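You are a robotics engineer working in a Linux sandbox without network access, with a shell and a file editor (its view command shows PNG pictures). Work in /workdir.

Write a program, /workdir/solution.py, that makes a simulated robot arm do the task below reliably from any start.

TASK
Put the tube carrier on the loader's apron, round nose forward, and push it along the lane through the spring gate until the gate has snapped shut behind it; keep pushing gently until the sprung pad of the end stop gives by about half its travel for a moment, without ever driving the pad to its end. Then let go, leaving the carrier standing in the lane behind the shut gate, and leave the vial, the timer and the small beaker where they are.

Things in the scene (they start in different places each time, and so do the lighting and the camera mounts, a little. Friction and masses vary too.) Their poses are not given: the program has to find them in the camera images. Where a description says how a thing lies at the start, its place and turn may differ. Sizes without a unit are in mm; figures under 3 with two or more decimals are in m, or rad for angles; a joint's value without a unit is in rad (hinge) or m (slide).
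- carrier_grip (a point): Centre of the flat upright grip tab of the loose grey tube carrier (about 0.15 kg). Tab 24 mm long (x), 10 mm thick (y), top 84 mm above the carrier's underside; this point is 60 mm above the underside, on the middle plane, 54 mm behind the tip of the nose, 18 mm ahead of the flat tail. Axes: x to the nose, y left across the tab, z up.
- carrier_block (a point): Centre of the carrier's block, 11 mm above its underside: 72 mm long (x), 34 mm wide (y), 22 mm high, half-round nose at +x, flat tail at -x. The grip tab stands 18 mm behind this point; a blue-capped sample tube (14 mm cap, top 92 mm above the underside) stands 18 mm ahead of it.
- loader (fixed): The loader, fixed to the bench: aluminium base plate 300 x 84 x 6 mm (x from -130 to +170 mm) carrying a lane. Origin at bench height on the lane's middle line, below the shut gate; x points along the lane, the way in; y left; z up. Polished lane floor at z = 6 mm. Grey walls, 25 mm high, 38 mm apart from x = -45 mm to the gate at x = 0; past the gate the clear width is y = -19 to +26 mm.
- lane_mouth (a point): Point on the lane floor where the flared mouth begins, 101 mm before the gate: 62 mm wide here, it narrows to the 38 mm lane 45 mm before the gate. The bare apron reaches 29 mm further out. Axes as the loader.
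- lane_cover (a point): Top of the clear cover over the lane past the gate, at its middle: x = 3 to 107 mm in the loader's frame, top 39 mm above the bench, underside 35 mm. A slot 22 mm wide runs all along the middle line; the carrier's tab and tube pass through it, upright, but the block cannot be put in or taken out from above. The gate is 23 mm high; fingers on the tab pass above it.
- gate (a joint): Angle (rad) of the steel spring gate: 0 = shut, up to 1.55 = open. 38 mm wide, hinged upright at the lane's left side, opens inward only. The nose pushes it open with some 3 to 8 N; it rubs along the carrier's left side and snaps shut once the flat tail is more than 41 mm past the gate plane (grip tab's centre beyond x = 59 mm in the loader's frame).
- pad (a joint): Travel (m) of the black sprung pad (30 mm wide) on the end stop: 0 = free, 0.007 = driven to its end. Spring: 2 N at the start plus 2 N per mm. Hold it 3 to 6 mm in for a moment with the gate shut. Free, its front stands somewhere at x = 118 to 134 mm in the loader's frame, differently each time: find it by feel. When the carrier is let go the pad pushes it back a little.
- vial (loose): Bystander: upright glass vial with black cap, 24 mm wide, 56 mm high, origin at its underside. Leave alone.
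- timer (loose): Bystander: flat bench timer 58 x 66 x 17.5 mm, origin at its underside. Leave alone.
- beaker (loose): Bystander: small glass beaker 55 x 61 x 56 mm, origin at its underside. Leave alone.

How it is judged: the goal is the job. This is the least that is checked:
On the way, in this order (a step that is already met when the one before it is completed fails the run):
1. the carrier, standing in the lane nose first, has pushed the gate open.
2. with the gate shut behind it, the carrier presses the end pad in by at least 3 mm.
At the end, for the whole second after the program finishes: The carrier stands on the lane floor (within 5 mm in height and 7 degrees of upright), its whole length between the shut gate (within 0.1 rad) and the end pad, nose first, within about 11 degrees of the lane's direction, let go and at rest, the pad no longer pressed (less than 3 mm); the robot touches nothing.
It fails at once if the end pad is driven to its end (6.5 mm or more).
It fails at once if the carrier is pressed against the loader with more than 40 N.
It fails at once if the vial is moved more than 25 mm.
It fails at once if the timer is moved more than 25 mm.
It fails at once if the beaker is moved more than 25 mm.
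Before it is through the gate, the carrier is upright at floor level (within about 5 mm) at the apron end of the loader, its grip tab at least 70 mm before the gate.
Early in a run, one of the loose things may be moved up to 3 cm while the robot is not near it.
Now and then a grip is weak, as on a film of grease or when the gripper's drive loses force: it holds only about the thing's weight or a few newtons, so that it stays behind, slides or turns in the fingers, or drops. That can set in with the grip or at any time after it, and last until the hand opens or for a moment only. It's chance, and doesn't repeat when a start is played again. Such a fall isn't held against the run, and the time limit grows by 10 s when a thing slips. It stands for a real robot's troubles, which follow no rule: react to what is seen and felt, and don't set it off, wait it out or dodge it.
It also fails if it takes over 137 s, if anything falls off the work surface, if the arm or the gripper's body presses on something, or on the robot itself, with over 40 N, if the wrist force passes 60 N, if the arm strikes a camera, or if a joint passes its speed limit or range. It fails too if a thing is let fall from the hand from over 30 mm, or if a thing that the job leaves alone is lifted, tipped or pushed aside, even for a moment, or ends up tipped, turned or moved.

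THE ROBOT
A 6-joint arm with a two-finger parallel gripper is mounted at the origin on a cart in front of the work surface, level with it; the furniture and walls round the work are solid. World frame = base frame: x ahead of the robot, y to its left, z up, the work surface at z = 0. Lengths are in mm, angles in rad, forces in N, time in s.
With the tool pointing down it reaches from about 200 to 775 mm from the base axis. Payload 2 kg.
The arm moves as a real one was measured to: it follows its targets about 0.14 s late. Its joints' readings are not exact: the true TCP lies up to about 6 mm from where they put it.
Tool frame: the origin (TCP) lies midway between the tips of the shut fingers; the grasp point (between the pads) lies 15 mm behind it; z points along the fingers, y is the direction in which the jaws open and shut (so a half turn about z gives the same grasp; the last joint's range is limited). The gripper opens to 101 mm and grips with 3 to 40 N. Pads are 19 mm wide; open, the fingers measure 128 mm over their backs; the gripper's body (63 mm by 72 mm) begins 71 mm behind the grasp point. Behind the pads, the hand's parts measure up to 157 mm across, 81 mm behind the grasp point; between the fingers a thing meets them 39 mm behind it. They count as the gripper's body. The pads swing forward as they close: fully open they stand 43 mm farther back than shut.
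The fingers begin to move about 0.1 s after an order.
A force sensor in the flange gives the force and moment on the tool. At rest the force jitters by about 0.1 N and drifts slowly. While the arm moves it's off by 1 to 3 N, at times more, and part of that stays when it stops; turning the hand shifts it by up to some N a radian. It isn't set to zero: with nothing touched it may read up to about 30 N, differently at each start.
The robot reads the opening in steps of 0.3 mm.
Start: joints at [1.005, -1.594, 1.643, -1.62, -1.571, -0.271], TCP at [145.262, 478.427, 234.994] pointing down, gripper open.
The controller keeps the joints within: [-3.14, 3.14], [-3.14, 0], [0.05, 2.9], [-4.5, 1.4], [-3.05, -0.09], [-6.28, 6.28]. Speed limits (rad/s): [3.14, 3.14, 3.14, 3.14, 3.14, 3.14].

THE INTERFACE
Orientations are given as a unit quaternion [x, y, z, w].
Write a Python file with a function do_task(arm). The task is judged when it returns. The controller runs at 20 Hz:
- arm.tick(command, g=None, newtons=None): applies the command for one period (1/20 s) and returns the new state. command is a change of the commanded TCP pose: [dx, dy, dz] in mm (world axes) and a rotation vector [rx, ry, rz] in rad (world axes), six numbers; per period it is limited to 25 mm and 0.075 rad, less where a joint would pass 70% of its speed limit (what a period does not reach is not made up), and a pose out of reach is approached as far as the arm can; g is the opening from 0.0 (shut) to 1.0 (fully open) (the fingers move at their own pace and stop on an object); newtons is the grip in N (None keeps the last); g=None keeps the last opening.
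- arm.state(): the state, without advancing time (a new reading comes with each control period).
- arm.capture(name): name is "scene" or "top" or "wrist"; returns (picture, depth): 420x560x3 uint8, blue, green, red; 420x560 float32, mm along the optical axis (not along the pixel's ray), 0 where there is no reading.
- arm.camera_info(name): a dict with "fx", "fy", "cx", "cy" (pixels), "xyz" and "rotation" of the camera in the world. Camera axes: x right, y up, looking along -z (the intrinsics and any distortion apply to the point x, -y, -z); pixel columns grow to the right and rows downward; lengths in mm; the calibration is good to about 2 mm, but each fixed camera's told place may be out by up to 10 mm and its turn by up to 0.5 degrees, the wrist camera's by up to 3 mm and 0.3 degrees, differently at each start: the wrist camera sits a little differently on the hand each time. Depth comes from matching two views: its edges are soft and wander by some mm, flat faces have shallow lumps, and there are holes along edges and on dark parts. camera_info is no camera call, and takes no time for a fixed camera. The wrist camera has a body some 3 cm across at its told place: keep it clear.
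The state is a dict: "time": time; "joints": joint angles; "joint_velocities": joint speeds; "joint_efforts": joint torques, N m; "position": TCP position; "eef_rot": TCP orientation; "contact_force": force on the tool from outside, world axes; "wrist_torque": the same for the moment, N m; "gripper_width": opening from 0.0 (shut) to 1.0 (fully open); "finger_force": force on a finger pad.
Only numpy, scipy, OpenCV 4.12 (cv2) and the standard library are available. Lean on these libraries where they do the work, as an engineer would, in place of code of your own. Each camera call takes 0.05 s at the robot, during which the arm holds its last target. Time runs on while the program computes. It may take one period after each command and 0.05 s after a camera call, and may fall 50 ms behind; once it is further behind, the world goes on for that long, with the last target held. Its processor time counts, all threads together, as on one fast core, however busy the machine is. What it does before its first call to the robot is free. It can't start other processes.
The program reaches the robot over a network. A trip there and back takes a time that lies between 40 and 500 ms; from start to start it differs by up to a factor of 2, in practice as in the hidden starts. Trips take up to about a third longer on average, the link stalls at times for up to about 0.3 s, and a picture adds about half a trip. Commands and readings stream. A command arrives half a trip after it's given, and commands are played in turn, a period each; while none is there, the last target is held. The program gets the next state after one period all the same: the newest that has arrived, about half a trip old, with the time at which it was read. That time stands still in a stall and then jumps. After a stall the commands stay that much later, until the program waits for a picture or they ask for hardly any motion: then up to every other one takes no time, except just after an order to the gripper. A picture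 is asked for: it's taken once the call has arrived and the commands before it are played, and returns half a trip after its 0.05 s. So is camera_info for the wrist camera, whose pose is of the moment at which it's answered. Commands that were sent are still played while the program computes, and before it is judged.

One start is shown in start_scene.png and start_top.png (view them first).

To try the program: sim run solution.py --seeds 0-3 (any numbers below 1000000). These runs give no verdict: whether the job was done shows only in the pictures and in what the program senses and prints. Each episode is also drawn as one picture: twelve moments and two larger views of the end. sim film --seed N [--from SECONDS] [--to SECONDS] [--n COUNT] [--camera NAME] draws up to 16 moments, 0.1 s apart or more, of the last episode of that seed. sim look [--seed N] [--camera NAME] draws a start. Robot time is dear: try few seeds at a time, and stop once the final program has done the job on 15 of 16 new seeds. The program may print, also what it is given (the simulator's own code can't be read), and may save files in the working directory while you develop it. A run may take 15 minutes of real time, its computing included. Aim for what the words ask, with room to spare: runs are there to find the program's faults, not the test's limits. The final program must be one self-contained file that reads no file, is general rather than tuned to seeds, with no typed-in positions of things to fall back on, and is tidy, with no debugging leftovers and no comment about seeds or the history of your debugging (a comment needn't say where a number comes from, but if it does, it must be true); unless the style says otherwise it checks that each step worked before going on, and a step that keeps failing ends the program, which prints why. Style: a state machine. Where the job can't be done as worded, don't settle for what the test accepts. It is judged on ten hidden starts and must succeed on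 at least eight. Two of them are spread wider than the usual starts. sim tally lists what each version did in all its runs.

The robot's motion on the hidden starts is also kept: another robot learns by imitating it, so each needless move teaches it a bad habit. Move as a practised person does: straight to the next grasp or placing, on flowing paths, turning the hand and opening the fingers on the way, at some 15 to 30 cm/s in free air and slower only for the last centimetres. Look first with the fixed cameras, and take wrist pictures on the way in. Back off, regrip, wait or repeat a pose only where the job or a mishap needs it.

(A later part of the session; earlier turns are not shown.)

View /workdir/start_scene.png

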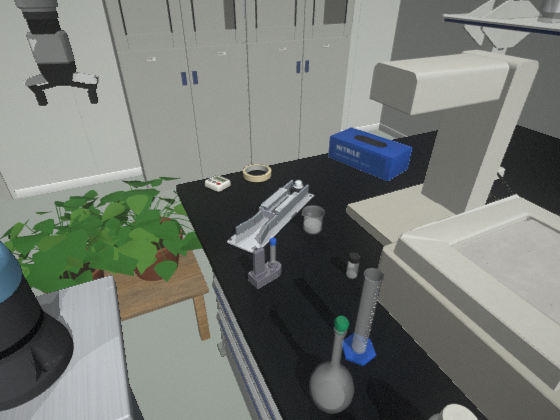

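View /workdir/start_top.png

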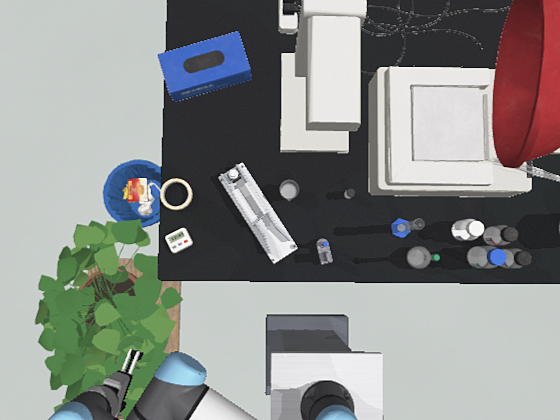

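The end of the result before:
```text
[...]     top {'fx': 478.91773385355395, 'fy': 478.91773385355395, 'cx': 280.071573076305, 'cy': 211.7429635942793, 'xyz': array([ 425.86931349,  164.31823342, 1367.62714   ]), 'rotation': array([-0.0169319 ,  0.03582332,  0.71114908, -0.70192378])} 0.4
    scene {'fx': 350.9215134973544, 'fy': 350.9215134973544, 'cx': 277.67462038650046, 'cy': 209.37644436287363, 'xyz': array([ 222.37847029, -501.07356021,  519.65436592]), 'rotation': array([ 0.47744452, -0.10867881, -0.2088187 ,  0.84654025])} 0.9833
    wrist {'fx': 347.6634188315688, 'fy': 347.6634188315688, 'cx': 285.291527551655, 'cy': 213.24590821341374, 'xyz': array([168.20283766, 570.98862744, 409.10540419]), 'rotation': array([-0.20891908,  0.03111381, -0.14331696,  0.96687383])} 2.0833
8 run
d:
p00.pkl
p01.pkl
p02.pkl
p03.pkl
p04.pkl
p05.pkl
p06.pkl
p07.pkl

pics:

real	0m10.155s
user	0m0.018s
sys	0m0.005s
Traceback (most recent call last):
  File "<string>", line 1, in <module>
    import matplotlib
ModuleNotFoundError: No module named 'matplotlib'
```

```bash
cd /workdir; cat > v.py <<'E'
import pickle,cv2,numpy as np
D=[pickle.load(open('d/p%02d.pkl'%k,'rb')) for k in range(8)]
for n in ('top','scene'):
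    im=[d[n][0] for d in D]
    cv2.imwrite(f'd/{n}.png',np.vstack([np.hstack(im[0:3]),np.hstack(im[3:6]),np.hstack(im[6:8]+[D[0]['wrist'][0]])]))
E
python3 v.py
```

View /workdir/d/top.png

View /workdir/d/scene.png

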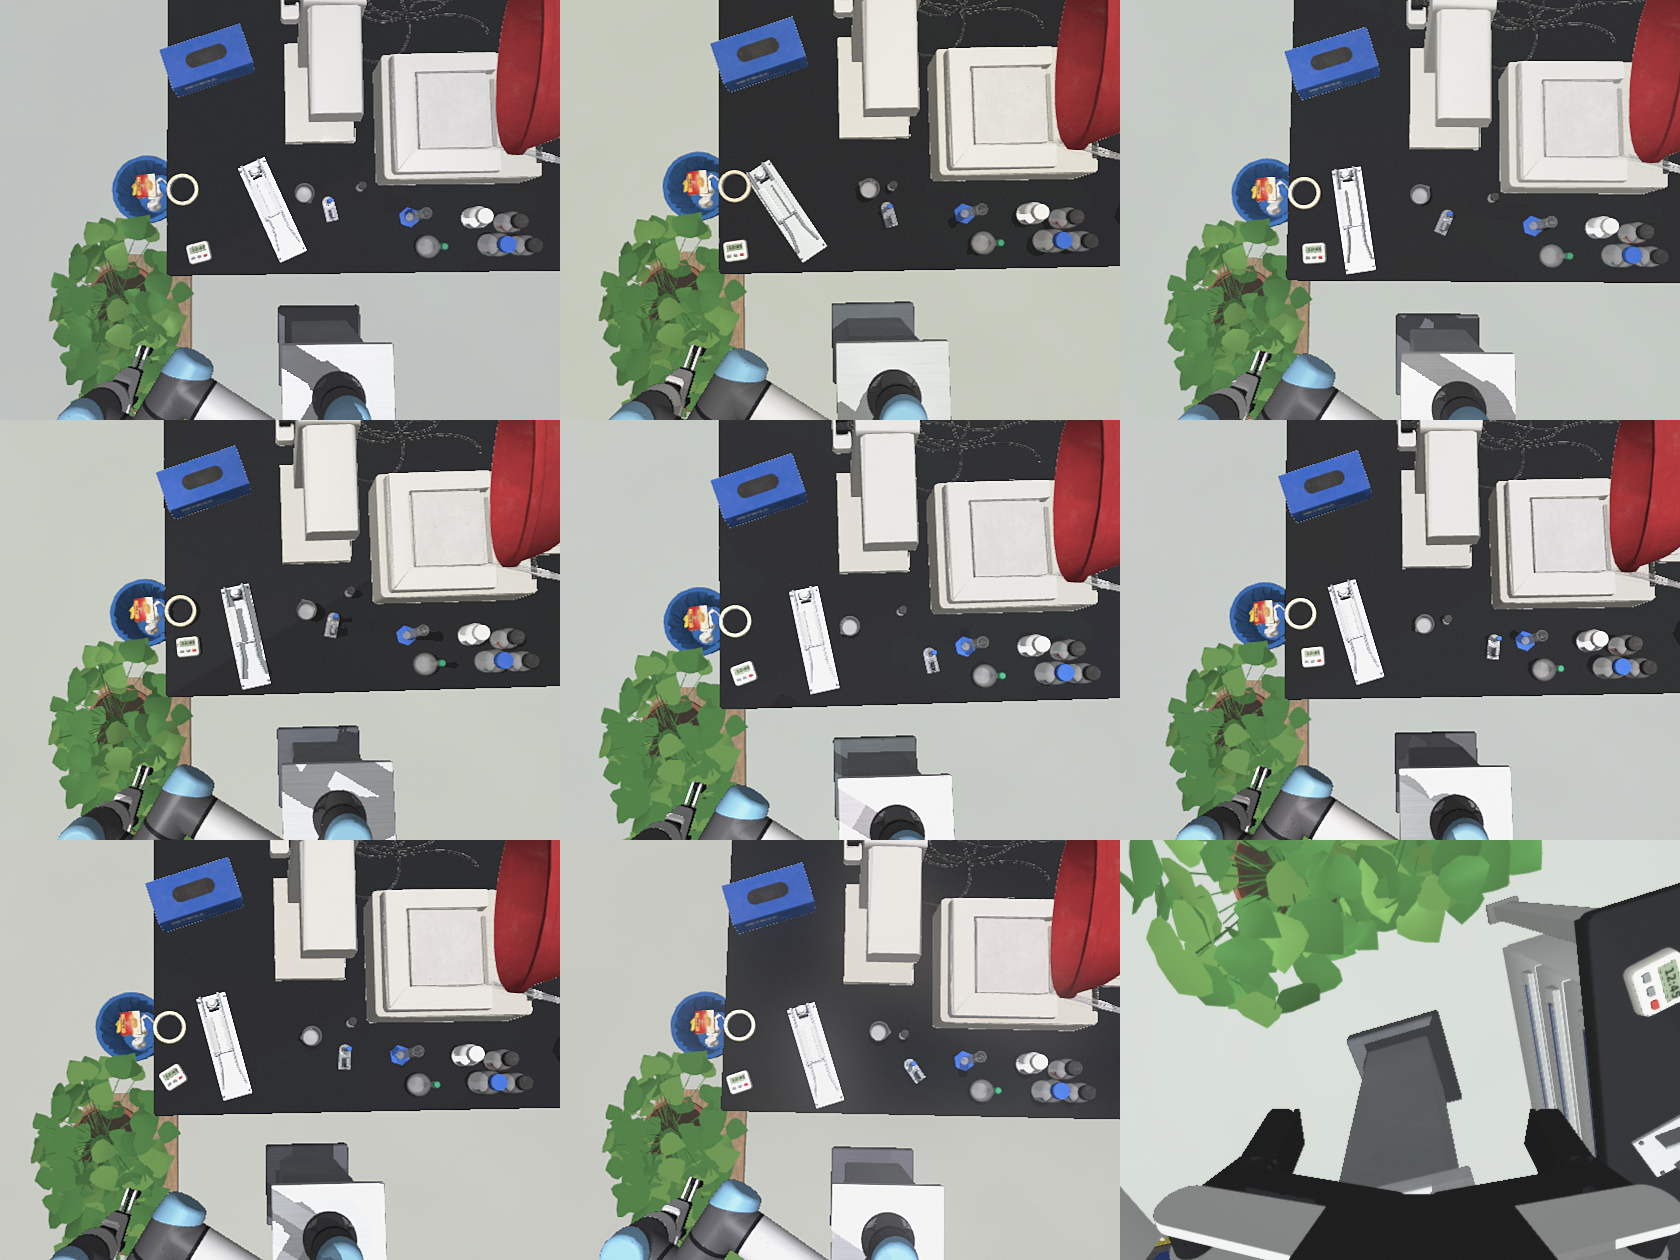

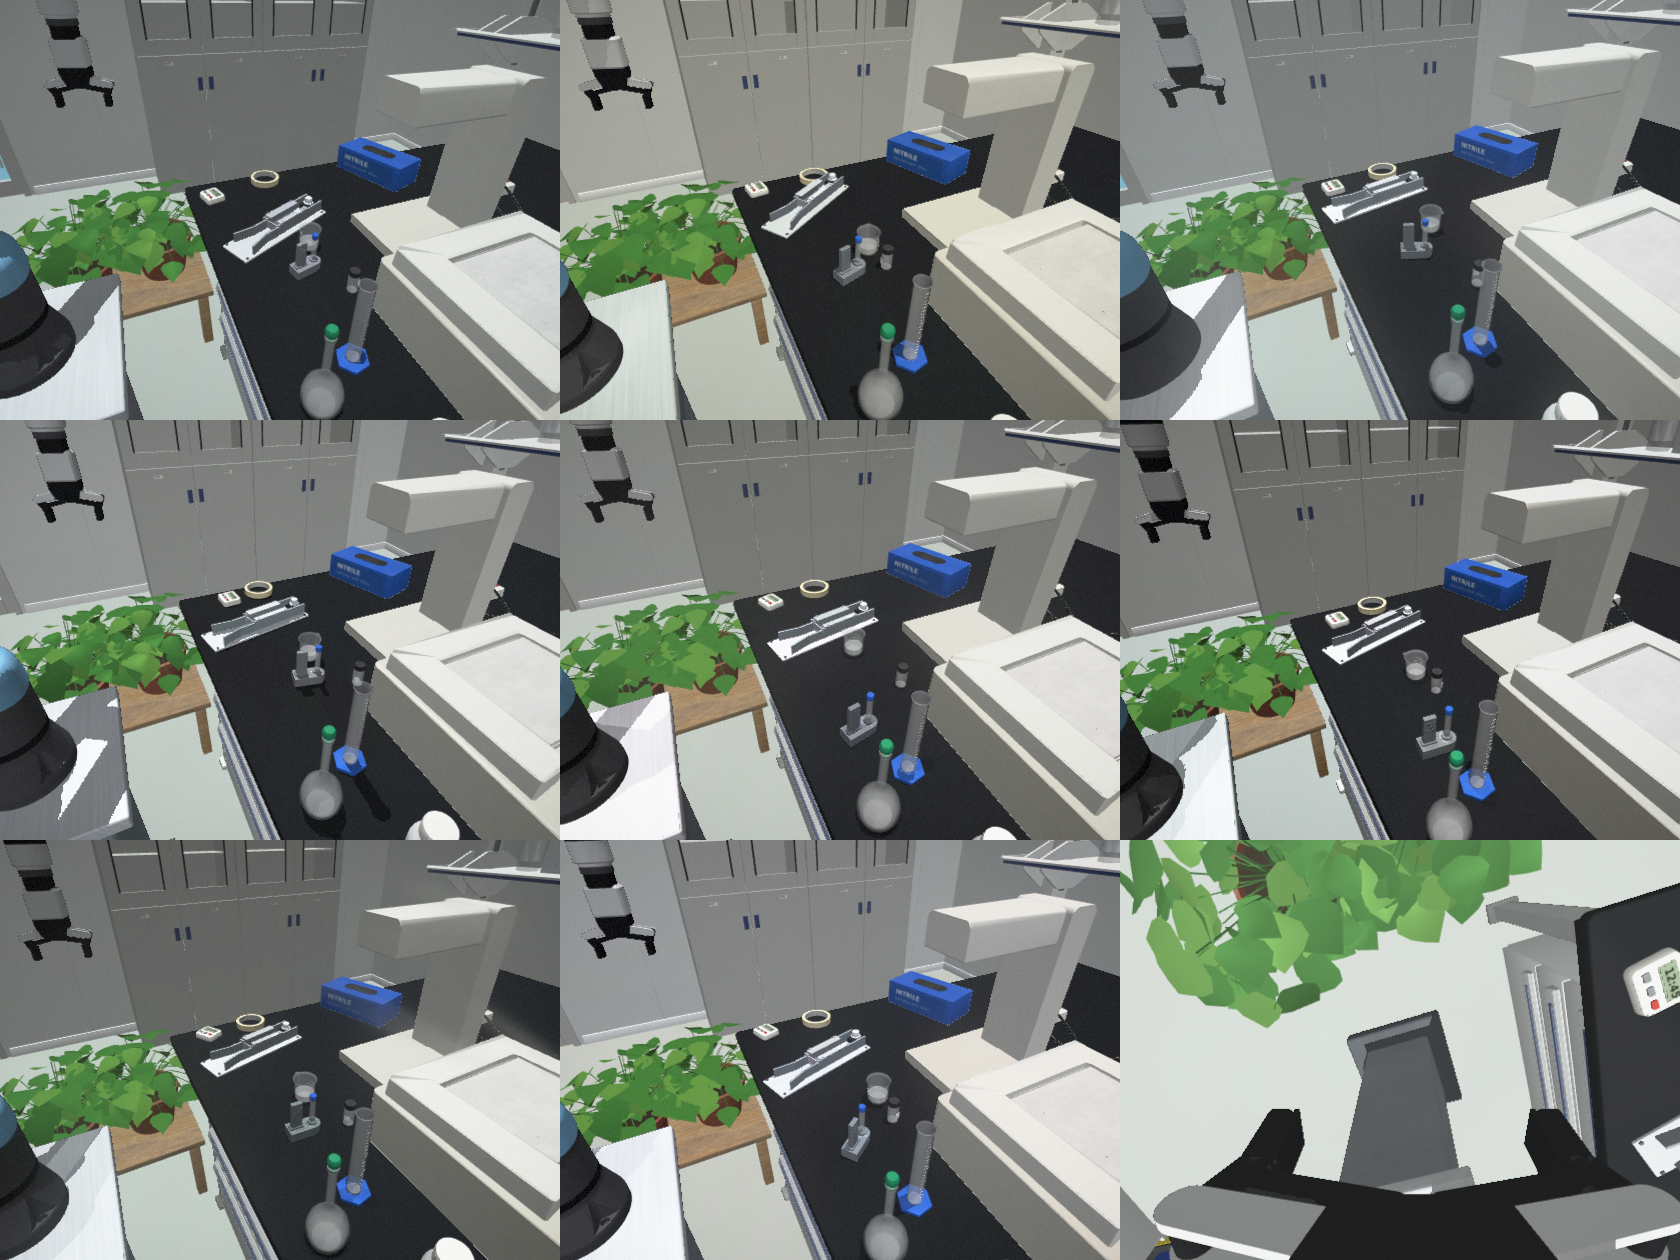

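```bash
cd /workdir; cat > lib.py <<'E'
import pickle,cv2,numpy as np
from scipy.spatial.transform import Rotation as R
def cloud(d,i):
    v,u=np.mgrid[:d.shape[0],:d.shape[1]]
    p=np.stack([(u-i['cx'])/i['fx']*d,-(v-i['cy'])/i['fy']*d,-d],-1)
    return p@R.from_quat(i['rotation']).as_matrix().T+i['xyz']
def ortho(p,d,i,x=(250,750),y=(-300,450),res=1.0,zr=(-10,110),sp=2):
    P=cloud(d,i)[d>0];c=p[d>0]
    o=np.argsort(P[:,2]);P=P[o];c=c[o]
    H=int((x[1]-x[0])/res);W=int((y[1]-y[0])/res)
    r=((x[1]-P[:,0])/res).astype(int);q=((y[1]-P[:,1])/res).astype(int)
    A=np.zeros((H,W,3),np.uint8);B=A.copy()
    col=cv2.applyColorMap(np.clip((P[:,2]-zr[0])/(zr[1]-zr[0])*255,0,255).astype(np.uint8)[:,None],cv2.COLORMAP_TURBO)[:,0]
    for a in range(sp):
      for b in range(sp):
        m=(r+a>=0)&(r+a<H)&(q+b>=0)&(q+b<W)
        A[r[m]+a,q[m]+b]=c[m];B[r[m]+a,q[m]+b]=col[m]
    return A,B
E
cat > v.py <<'E'
from lib import *
D=[pickle.load(open('d/p%02d.pkl'%k,'rb')) for k in range(8)]
rows=[]
for k,n in ((0,'top'),(0,'scene'),(5,'top')):
    rows.append(np.hstack(ortho(*D[k][n],sp=3)))
cv2.imwrite('d/o.png',np.vstack(rows))
for d in D:
  for n in ('top','scene'):
    p,z,i=d[n];P=cloud(z,i);m=(z>0)&(P[...,0]>380)&(P[...,0]<650)&(abs(P[...,1]-100)<300)&(p.max(-1)<70)&(abs(P[...,2])<30)
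    Q=P[m];c=np.linalg.lstsq(np.c_[Q[:,:2]-[500,100],np.ones(len(Q))],Q[:,2],rcond=None)[0];print(n,m.sum(),c,np.std(Q[:,2]))
cv2.imwrite('d/z.png',cv2.resize(D[0]['top'][0][140:280,170:460],None,fx=5,fy=5,interpolation=cv2.INTER_CUBIC))
E
python3 v.py
```

View /workdir/d/o.png

View /workdir/d/z.png

```text
top 14692 [ 3.06682365e-03 -7.32357113e-03  7.14290045e+00] 4.462033318964548
scene 13850 [ 0.00971544 -0.00508278 -1.71680846] 3.4350455711194474
top 14833 [ 0.0099927   0.00820709 -7.43478879] 4.773391312202947
scene 15184 [ 1.32758121e-02  3.24700865e-03 -5.70041354e+00] 3.7388608843801094
top 15336 [1.66289299e-03 2.90739648e-03 9.18013561e+00] 4.049142356230593
scene 13533 [-1.93291276e-03  4.87950950e-03  1.05003553e+01] 2.489401119620677
top 14897 [5.81993364e-03 2.36528179e-03 8.16420560e+00] 4.124556318679281
scene 13336 [ 0.0107532   0.00668842 -0.90661902] 3.455307098857194
top 15368 [-0.00258628 -0.00182222  1.20131176] 4.391110252391992
scene 13886 [ 2.05414606e-04 -2.88657068e-03 -2.43064053e-01] 3.4906693583605337
top 14507 [ 7.42038059e-03 -3.09041154e-03 -1.10753085e+01] 5.252518129485408
scene 15233 [ 0.00515742 -0.00481157 -2.96944835] 4.075598570663088
top 15682 [0.00773783 0.00118577 1.09610775] 4.276660413021734
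scene 13953 [ 4.57749583e-03  4.56598210e-05 -9.91252321e-01] 3.6566002968558657
top 9881 [ 0.01228947 -0.00605203  0.46078195] 4.919052156562379
scene 14936 [ 1.08012023e-02 -4.02789328e-04  3.09934648e+00] 3.2055552477894587
```

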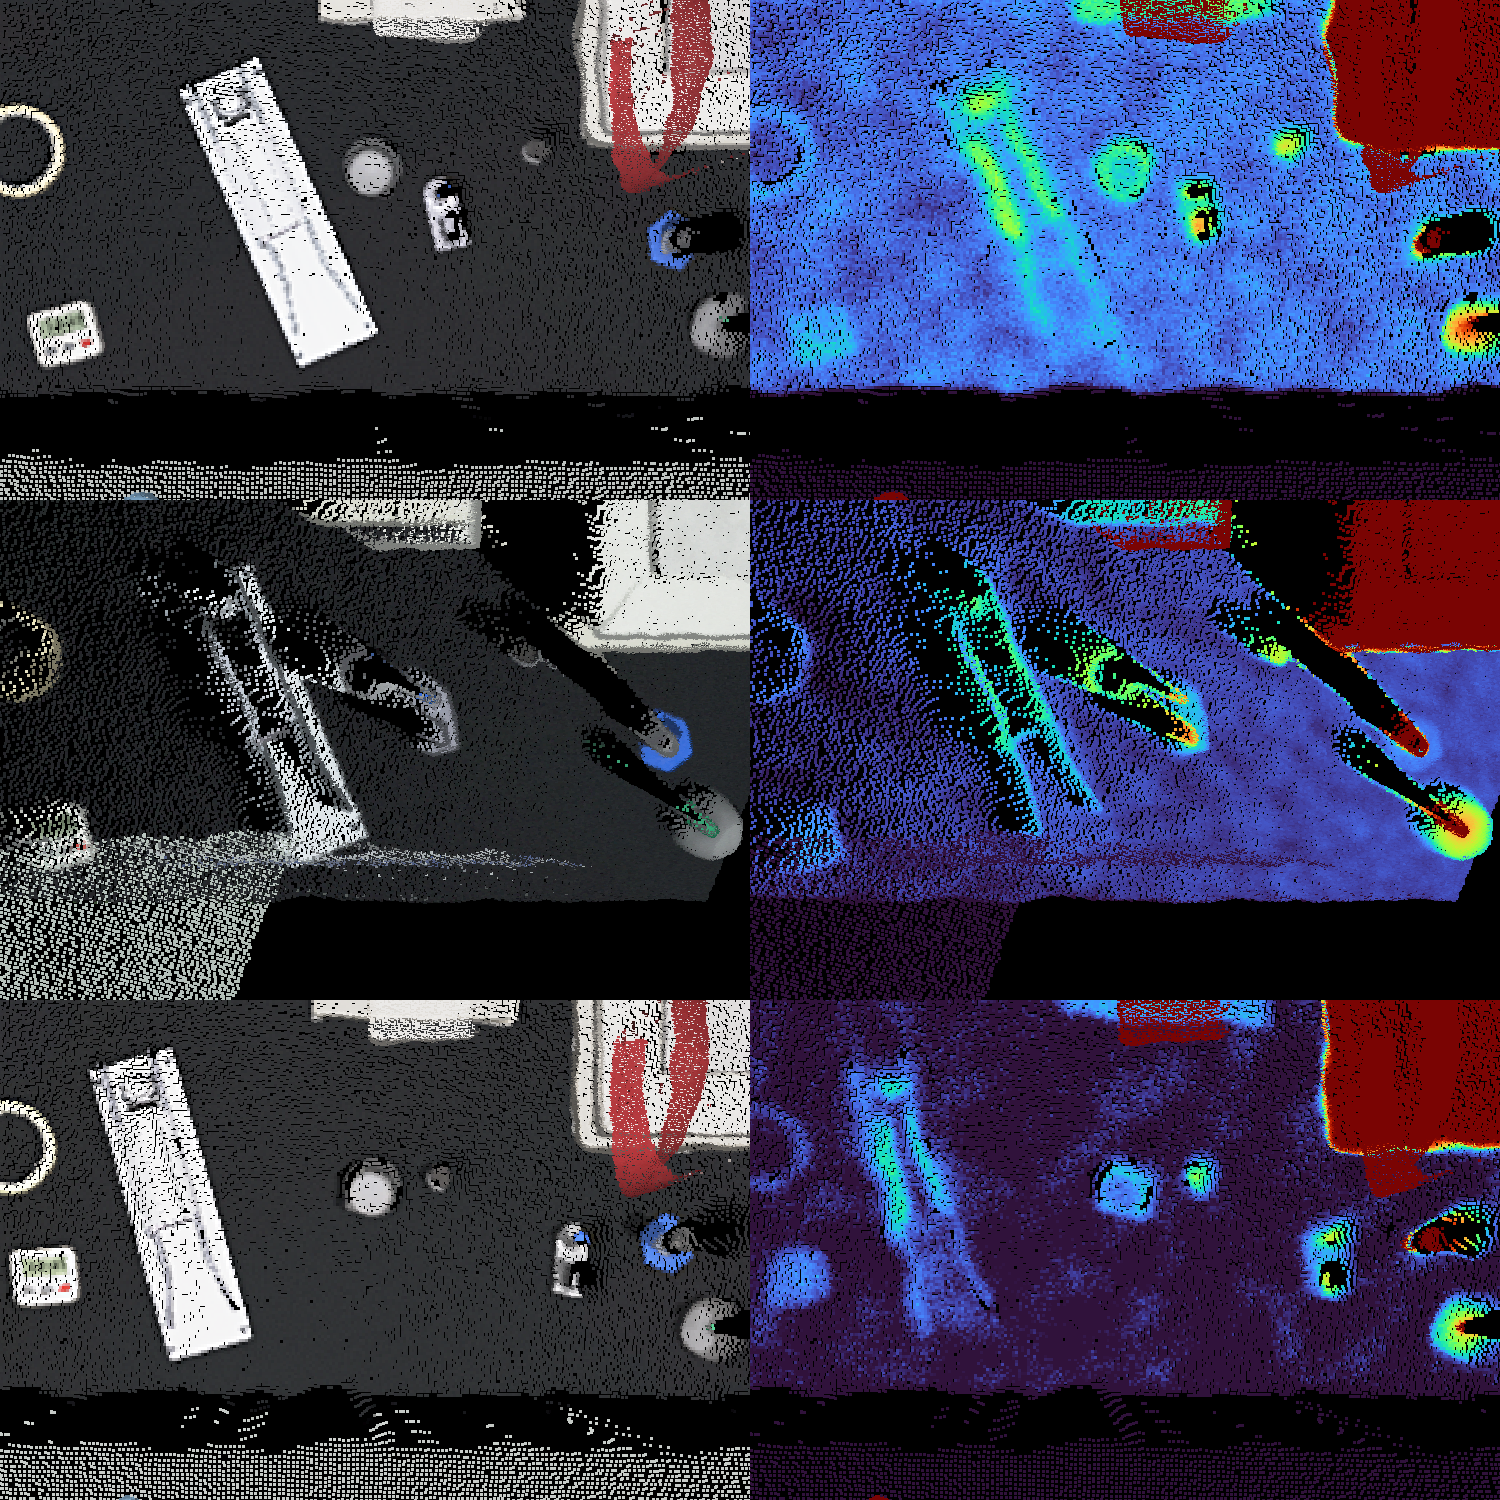

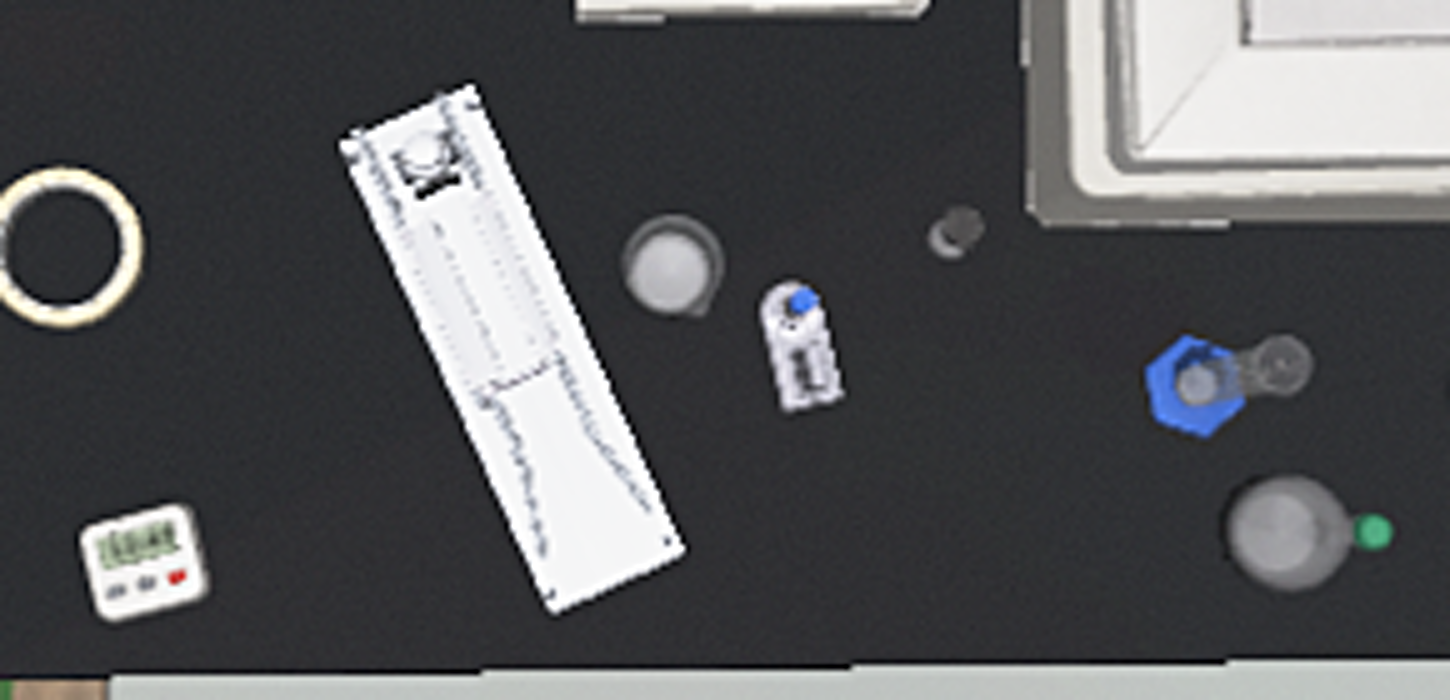

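```bash
cd /workdir; cat > v.py <<'E'
from lib import *
D=[pickle.load(open('d/p%02d.pkl'%k,'rb')) for k in range(8)]
s=D[0]['state'];i=D[0]['wrist'][2]
Rt=R.from_quat(s['eef_rot']);print(Rt.inv().apply(i['xyz']-s['position']),(Rt.inv()*R.from_quat(i['rotation'])).as_matrix().round(4))
for d in D:
    p,z,i=d['top'];h=cv2.cvtColor(p,cv2.COLOR_BGR2HSV);P=cloud(z,i)
    m=((h[...,0]>100)&(h[...,0]<125)&(h[...,1]>110)&(h[...,2]>90)).astype(np.uint8)
    n,l,st,c=cv2.connectedComponentsWithStats(m)
    print([(st[k,4],P[(l==k)&(z>0)].mean(0).round().tolist(),np.median(h[l==k],0).tolist()) for k in range(1,n) if 5<st[k,4]<60], np.median(h[150:270,180:400,2]))
A,B=ortho(*D[0]['top'],x=(250,1000),y=(-500,500),zr=(0,500),sp=3)
A2,B2=ortho(*D[0]['scene'],x=(250,1000),y=(-500,500),zr=(0,500),sp=3)
cv2.imwrite('d/o.png',np.vstack([B,B2]))
p,z,i=D[4]['scene'];P=cloud(z,i)
for nm,(x,y) in dict(cyl=(510,-225),flask=(425,-270)).items():
    m=(z>0)&(np.hypot(P[...,0]-x,P[...,1]-y)<30);print(nm,np.percentile(P[m][:,2],99.5),P[m&(P[...,2]>120)].mean(0))
E
python3 v.py
```

View /workdir/d/o.png

```text
[  95.23129066   -4.94326587 -174.10720471] [[ 4.000e-04  9.108e-01  4.129e-01]
 [ 1.000e+00 -5.000e-04  1.000e-04]
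 [ 3.000e-04  4.129e-01 -9.108e-01]]
[(np.int32(21), [560.0, 7.0, 51.0], [111.0, 167.0, 237.0])] 51.0
[(np.int32(7), [894.0, 395.0, 20.0], [108.0, 122.0, 91.0]), (np.int32(6), [887.0, 426.0, 12.0], [109.0, 119.0, 91.5]), (np.int32(48), [nan, nan, nan], [107.0, 158.5, 157.5]), (np.int32(22), [522.0, 17.0, 50.0], [111.0, 166.5, 219.5])] 47.0
[(np.int32(24), [543.0, 29.0, 62.0], [111.0, 165.5, 223.0])] 52.0
[(np.int32(23), [573.0, -5.0, 58.0], [111.0, 168.0, 214.0])] 52.0
[(np.int32(43), [736.0, 672.0, -652.0], [108.0, 169.0, 170.0]), (np.int32(25), [484.0, -109.0, 45.0], [111.0, 166.0, 243.0])] 54.0
[(np.int32(38), [nan, nan, nan], [108.0, 171.5, 165.5]), (np.int32(23), [514.0, -131.0, 51.0], [111.0, 166.0, 242.0])] 53.0
[(np.int32(53), [726.0, 672.0, -552.0], [108.0, 165.0, 169.0]), (np.int32(25), [533.0, -60.0, 54.0], [111.0, 167.0, 231.0])] 51.0
[(np.int32(23), [496.0, -64.0, 58.0], [111.0, 163.0, 245.0])] 68.0
cyl 170.75960189354882 [ 504.84647794 -214.22250988  152.71115352]
flask 175.55997528638648 [ 419.11907051 -259.78421214  157.42337986]
/workdir/v.py:9: RuntimeWarning: Mean of empty slice.
  print([(st[k,4],P[(l==k)&(z>0)].mean(0).round().tolist(),np.median(h[l==k],0).tolist()) for k in range(1,n) if 5<st[k,4]<60], np.median(h[150:270,180:400,2]))
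numpy/_core/_methods.py:136: RuntimeWarning: invalid value encountered in divide
  ret = um.true_divide(
```

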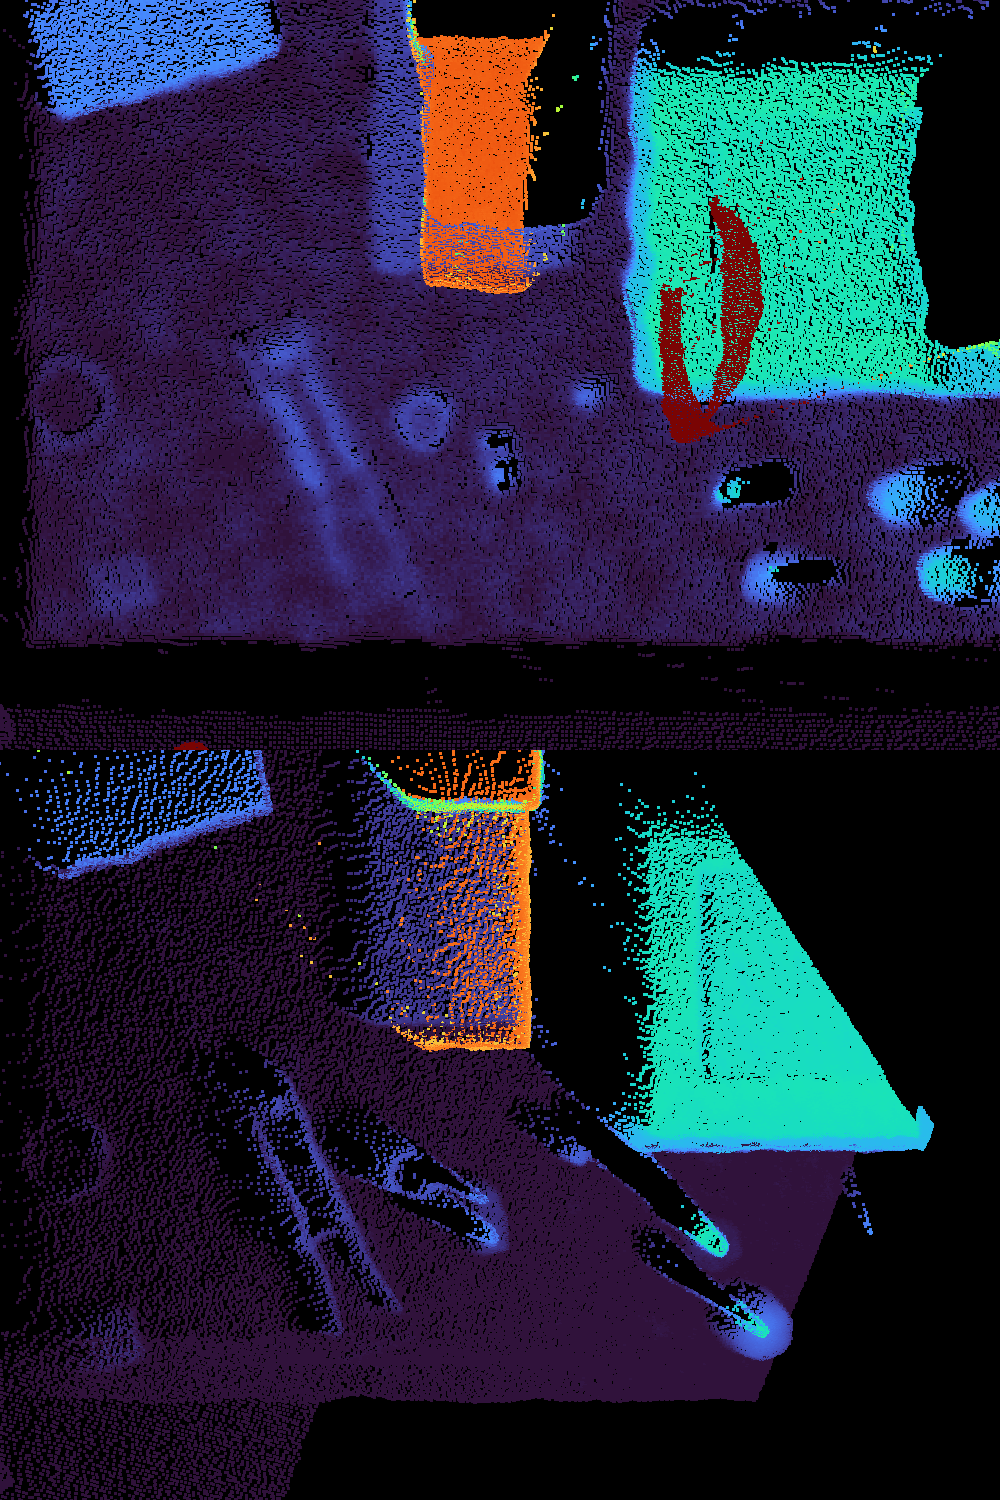

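```bash
cd /workdir; cat > probe2.py <<'E'
import numpy as np, pickle, glob, cv2
from scipy.spatial.transform import Rotation as R
def onplane(i,u,v,z):
    r=R.from_quat(i['rotation']).apply(np.c_[(u-i['cx'])/i['fx'],-(v-i['cy'])/i['fy'],-np.ones(np.size(u))])
    return i['xyz']+r*((z-i['xyz'][2])/r[:,2:3])
def do_task(arm):
    s=arm.state(); out=[]
    i=arm.camera_info('top'); p,d=arm.capture('top'); out.append(('top',p,d,i,s))
    h=cv2.cvtColor(p,cv2.COLOR_BGR2HSV)
    m=((h[...,0]>100)&(h[...,0]<125)&(h[...,1]>110)&(h[...,2]>150)).astype(np.uint8)
    n,l,st,c=cv2.connectedComponentsWithStats(m)
    cap=[onplane(i,c[k,0],c[k,1],92)[0] for k in range(1,n) if 15<st[k,4]<32]
    cap=[q for q in cap if 380<q[0]<620 and abs(q[1])<200][0]
    m=(h[...,2]>110).astype(np.uint8);m=cv2.morphologyEx(cv2.morphologyEx(m,cv2.MORPH_CLOSE,np.ones((3,3))),cv2.MORPH_OPEN,cv2.getStructuringElement(2,(23,23)))
    for ct in cv2.findContours(m,cv2.RETR_LIST,cv2.CHAIN_APPROX_NONE)[0]:
        P=onplane(i,ct[:,0,0],ct[:,0,1],6)[:,:2].astype(np.float32);cc,(a,b),an=cv2.minAreaRect(P)
        if abs(max(a,b)-300)<25 and abs(min(a,b)-84)<15:
            yaw=(np.radians(an+(90 if b>a else 0))+np.pi/2)%np.pi-np.pi/2;o=np.array(cc)-20*np.array([np.cos(yaw),np.sin(yaw)])
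    print(cap,o,yaw)
    cur=[s['position'].copy(),np.arctan2(*R.from_quat(s['eef_rot']).as_matrix()[[1,0],0])]
    def go(q,y,g,T):
        a=np.linspace(0,1,int(T*20)+1);a=np.diff(10*a**3-15*a**4+6*a**5)
        for w in a: arm.tick(np.r_[(q-cur[0])*w,0,0,(y-cur[1])*w],g)
        cur[:]=[np.array(q),y]
        for _ in range(3): arm.tick(np.zeros(6))
        p,d=arm.capture('wrist');s=arm.state();out.append(('wrist',p,d,arm.camera_info('wrist'),s))
    e=np.array([np.cos(yaw),np.sin(yaw)])
    go(np.r_[o-60*e,170],yaw,.35,2)
    go(np.r_[cap[:2]-[60,0],130],0,.35,2)
    go(np.r_[o-110*e,100],yaw,.1,2)
    go(np.r_[o+70*e,70],yaw,.1,2)
    pickle.dump(out,open('d/w%02d.pkl'%len(glob.glob('d/w*.pkl')),'wb'))
E
sim run probe2.py --seeds 0-1;  cat > v.py <<'E'
from lib import *
for k in range(2):
    o=pickle.load(open('d/w%02d.pkl'%k,'rb'))[1:]
    cv2.imwrite(f'd/o{k}.png',cv2.resize(np.vstack([np.hstack([o[0][1],o[1][1]]),np.hstack([o[2][1],o[3][1]])]),None,fx=1.6,fy=1.6,interpolation=cv2.INTER_CUBIC))
    for _,p,d,i,s in o:
        Rt=R.from_quat(s['eef_rot']);print(Rt.inv().apply(i['xyz']-s['position']),s['time'],s['contact_force'],s['gripper_width'])
E
python3 v.py
```

View /workdir/d/o0.png

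View /workdir/d/o1.png

```text
seed 0: stopped at 0.73 s: the program stopped with an error, or used up its computing time (0.73 s)
  peaks (forces smoothed over 0.04 s; joint_speed as a share of its limit): {'wrist_N': 0.02, 'joint_speed': 0.0}
  printed:
    Traceback (most recent call last):
      File "/workdir/probe2.py", line 19, in do_task
        print(cap,o,yaw)
                  ^
    UnboundLocalError: cannot access local variable 'o' where it is not associated with a value
seed 1: stopped at 0.63 s: the program stopped with an error, or used up its computing time (0.63 s)
  peaks (forces smoothed over 0.04 s; joint_speed as a share of its limit): {'wrist_N': 0.02, 'joint_speed': 0.0}
  printed:
    Traceback (most recent call last):
      File "/workdir/probe2.py", line 19, in do_task
        print(cap,o,yaw)
                  ^
    UnboundLocalError: cannot access local variable 'o' where it is not associated with a value
2 run
Traceback (most recent call last):
  File "/workdir/v.py", line 3, in <module>
    o=pickle.load(open('d/w%02d.pkl'%k,'rb'))[1:]
                  ~~~~^^^^^^^^^^^^^^^^^^^^^^
FileNotFoundError: [Errno 2] No such file or directory: 'd/w00.pkl'
```

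```text
The path /workdir/d/o0.png does not exist. Please provide a valid path.
```

```text
The path /workdir/d/o1.png does not exist. Please provide a valid path.
```

```bash
cd /workdir; cat > v.py <<'E'
from lib import *
from probe2 import onplane
ims=[]
for k in range(8):
    p,d,i=pickle.load(open('d/p%02d.pkl'%k,'rb'))['top']
    h=cv2.cvtColor(p,cv2.COLOR_BGR2HSV)
    m=(h[...,2]>100).astype(np.uint8);m0=m
    m=cv2.morphologyEx(cv2.morphologyEx(m,cv2.MORPH_CLOSE,np.ones((5,5))),cv2.MORPH_OPEN,cv2.getStructuringElement(2,(21,21)))
    ims.append(np.hstack([m0[130:290,140:400]*255,m[130:290,140:400]*255]))
    for ct in cv2.findContours(m,cv2.RETR_LIST,cv2.CHAIN_APPROX_NONE)[0]:
        P=onplane(i,ct[:,0,0],ct[:,0,1],6)[:,:2].astype(np.float32);cc,(a,b),an=cv2.minAreaRect(P)
        if 200<max(a,b)<400 and min(a,b)<120:print(k,cc,a,b,an)
cv2.imwrite('d/o.png',cv2.resize(np.vstack([np.hstack(ims[j:j+2]) for j in (0,2,4,6)]),None,fx=1.6,fy=1.6))
E
python3 v.py
```

View /workdir/d/o.png

```text
0 (204.0858154296875, 39.74787902832031) 242.8966522216797 112.9184341430664 89.30152130126953
0 (538.417724609375, 172.80474853515625) 302.29119873046875 86.42901611328125 23.68034553527832
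1 (180.52114868164062, 66.53804016113281) 71.906494140625 236.2043914794922 0.07197839021682739
1 (520.2061157226562, 308.37554931640625) 301.5467834472656 95.47113800048828 35.76152801513672
2 (211.87271118164062, 60.70933151245117) 236.8944549560547 107.70825958251953 89.97457122802734
2 (530.8009033203125, 299.6113586425781) 303.1541442871094 86.47059631347656 8.60339641571045
3 (529.7731323242188, 256.5491943359375) 303.3337707519531 86.4017562866211 10.871437072753906
4 (180.217529296875, 57.68674087524414) 238.76109313964844 74.73036193847656 89.50361633300781
4 (533.5880126953125, 219.62100219726562) 299.80633544921875 85.6698989868164 10.219279289245605
5 (201.07701110839844, 56.34730911254883) 236.25665283203125 104.42259216308594 89.76467895507812
5 (545.01220703125, 279.22943115234375) 300.57659912109375 85.66192626953125 15.64505386352539
6 (547.542236328125, 287.57855224609375) 301.8603210449219 86.18609619140625 14.715560913085938
7 (518.8241577148438, 213.9423065185547) 303.2139892578125 86.3974609375 18.483407974243164
```

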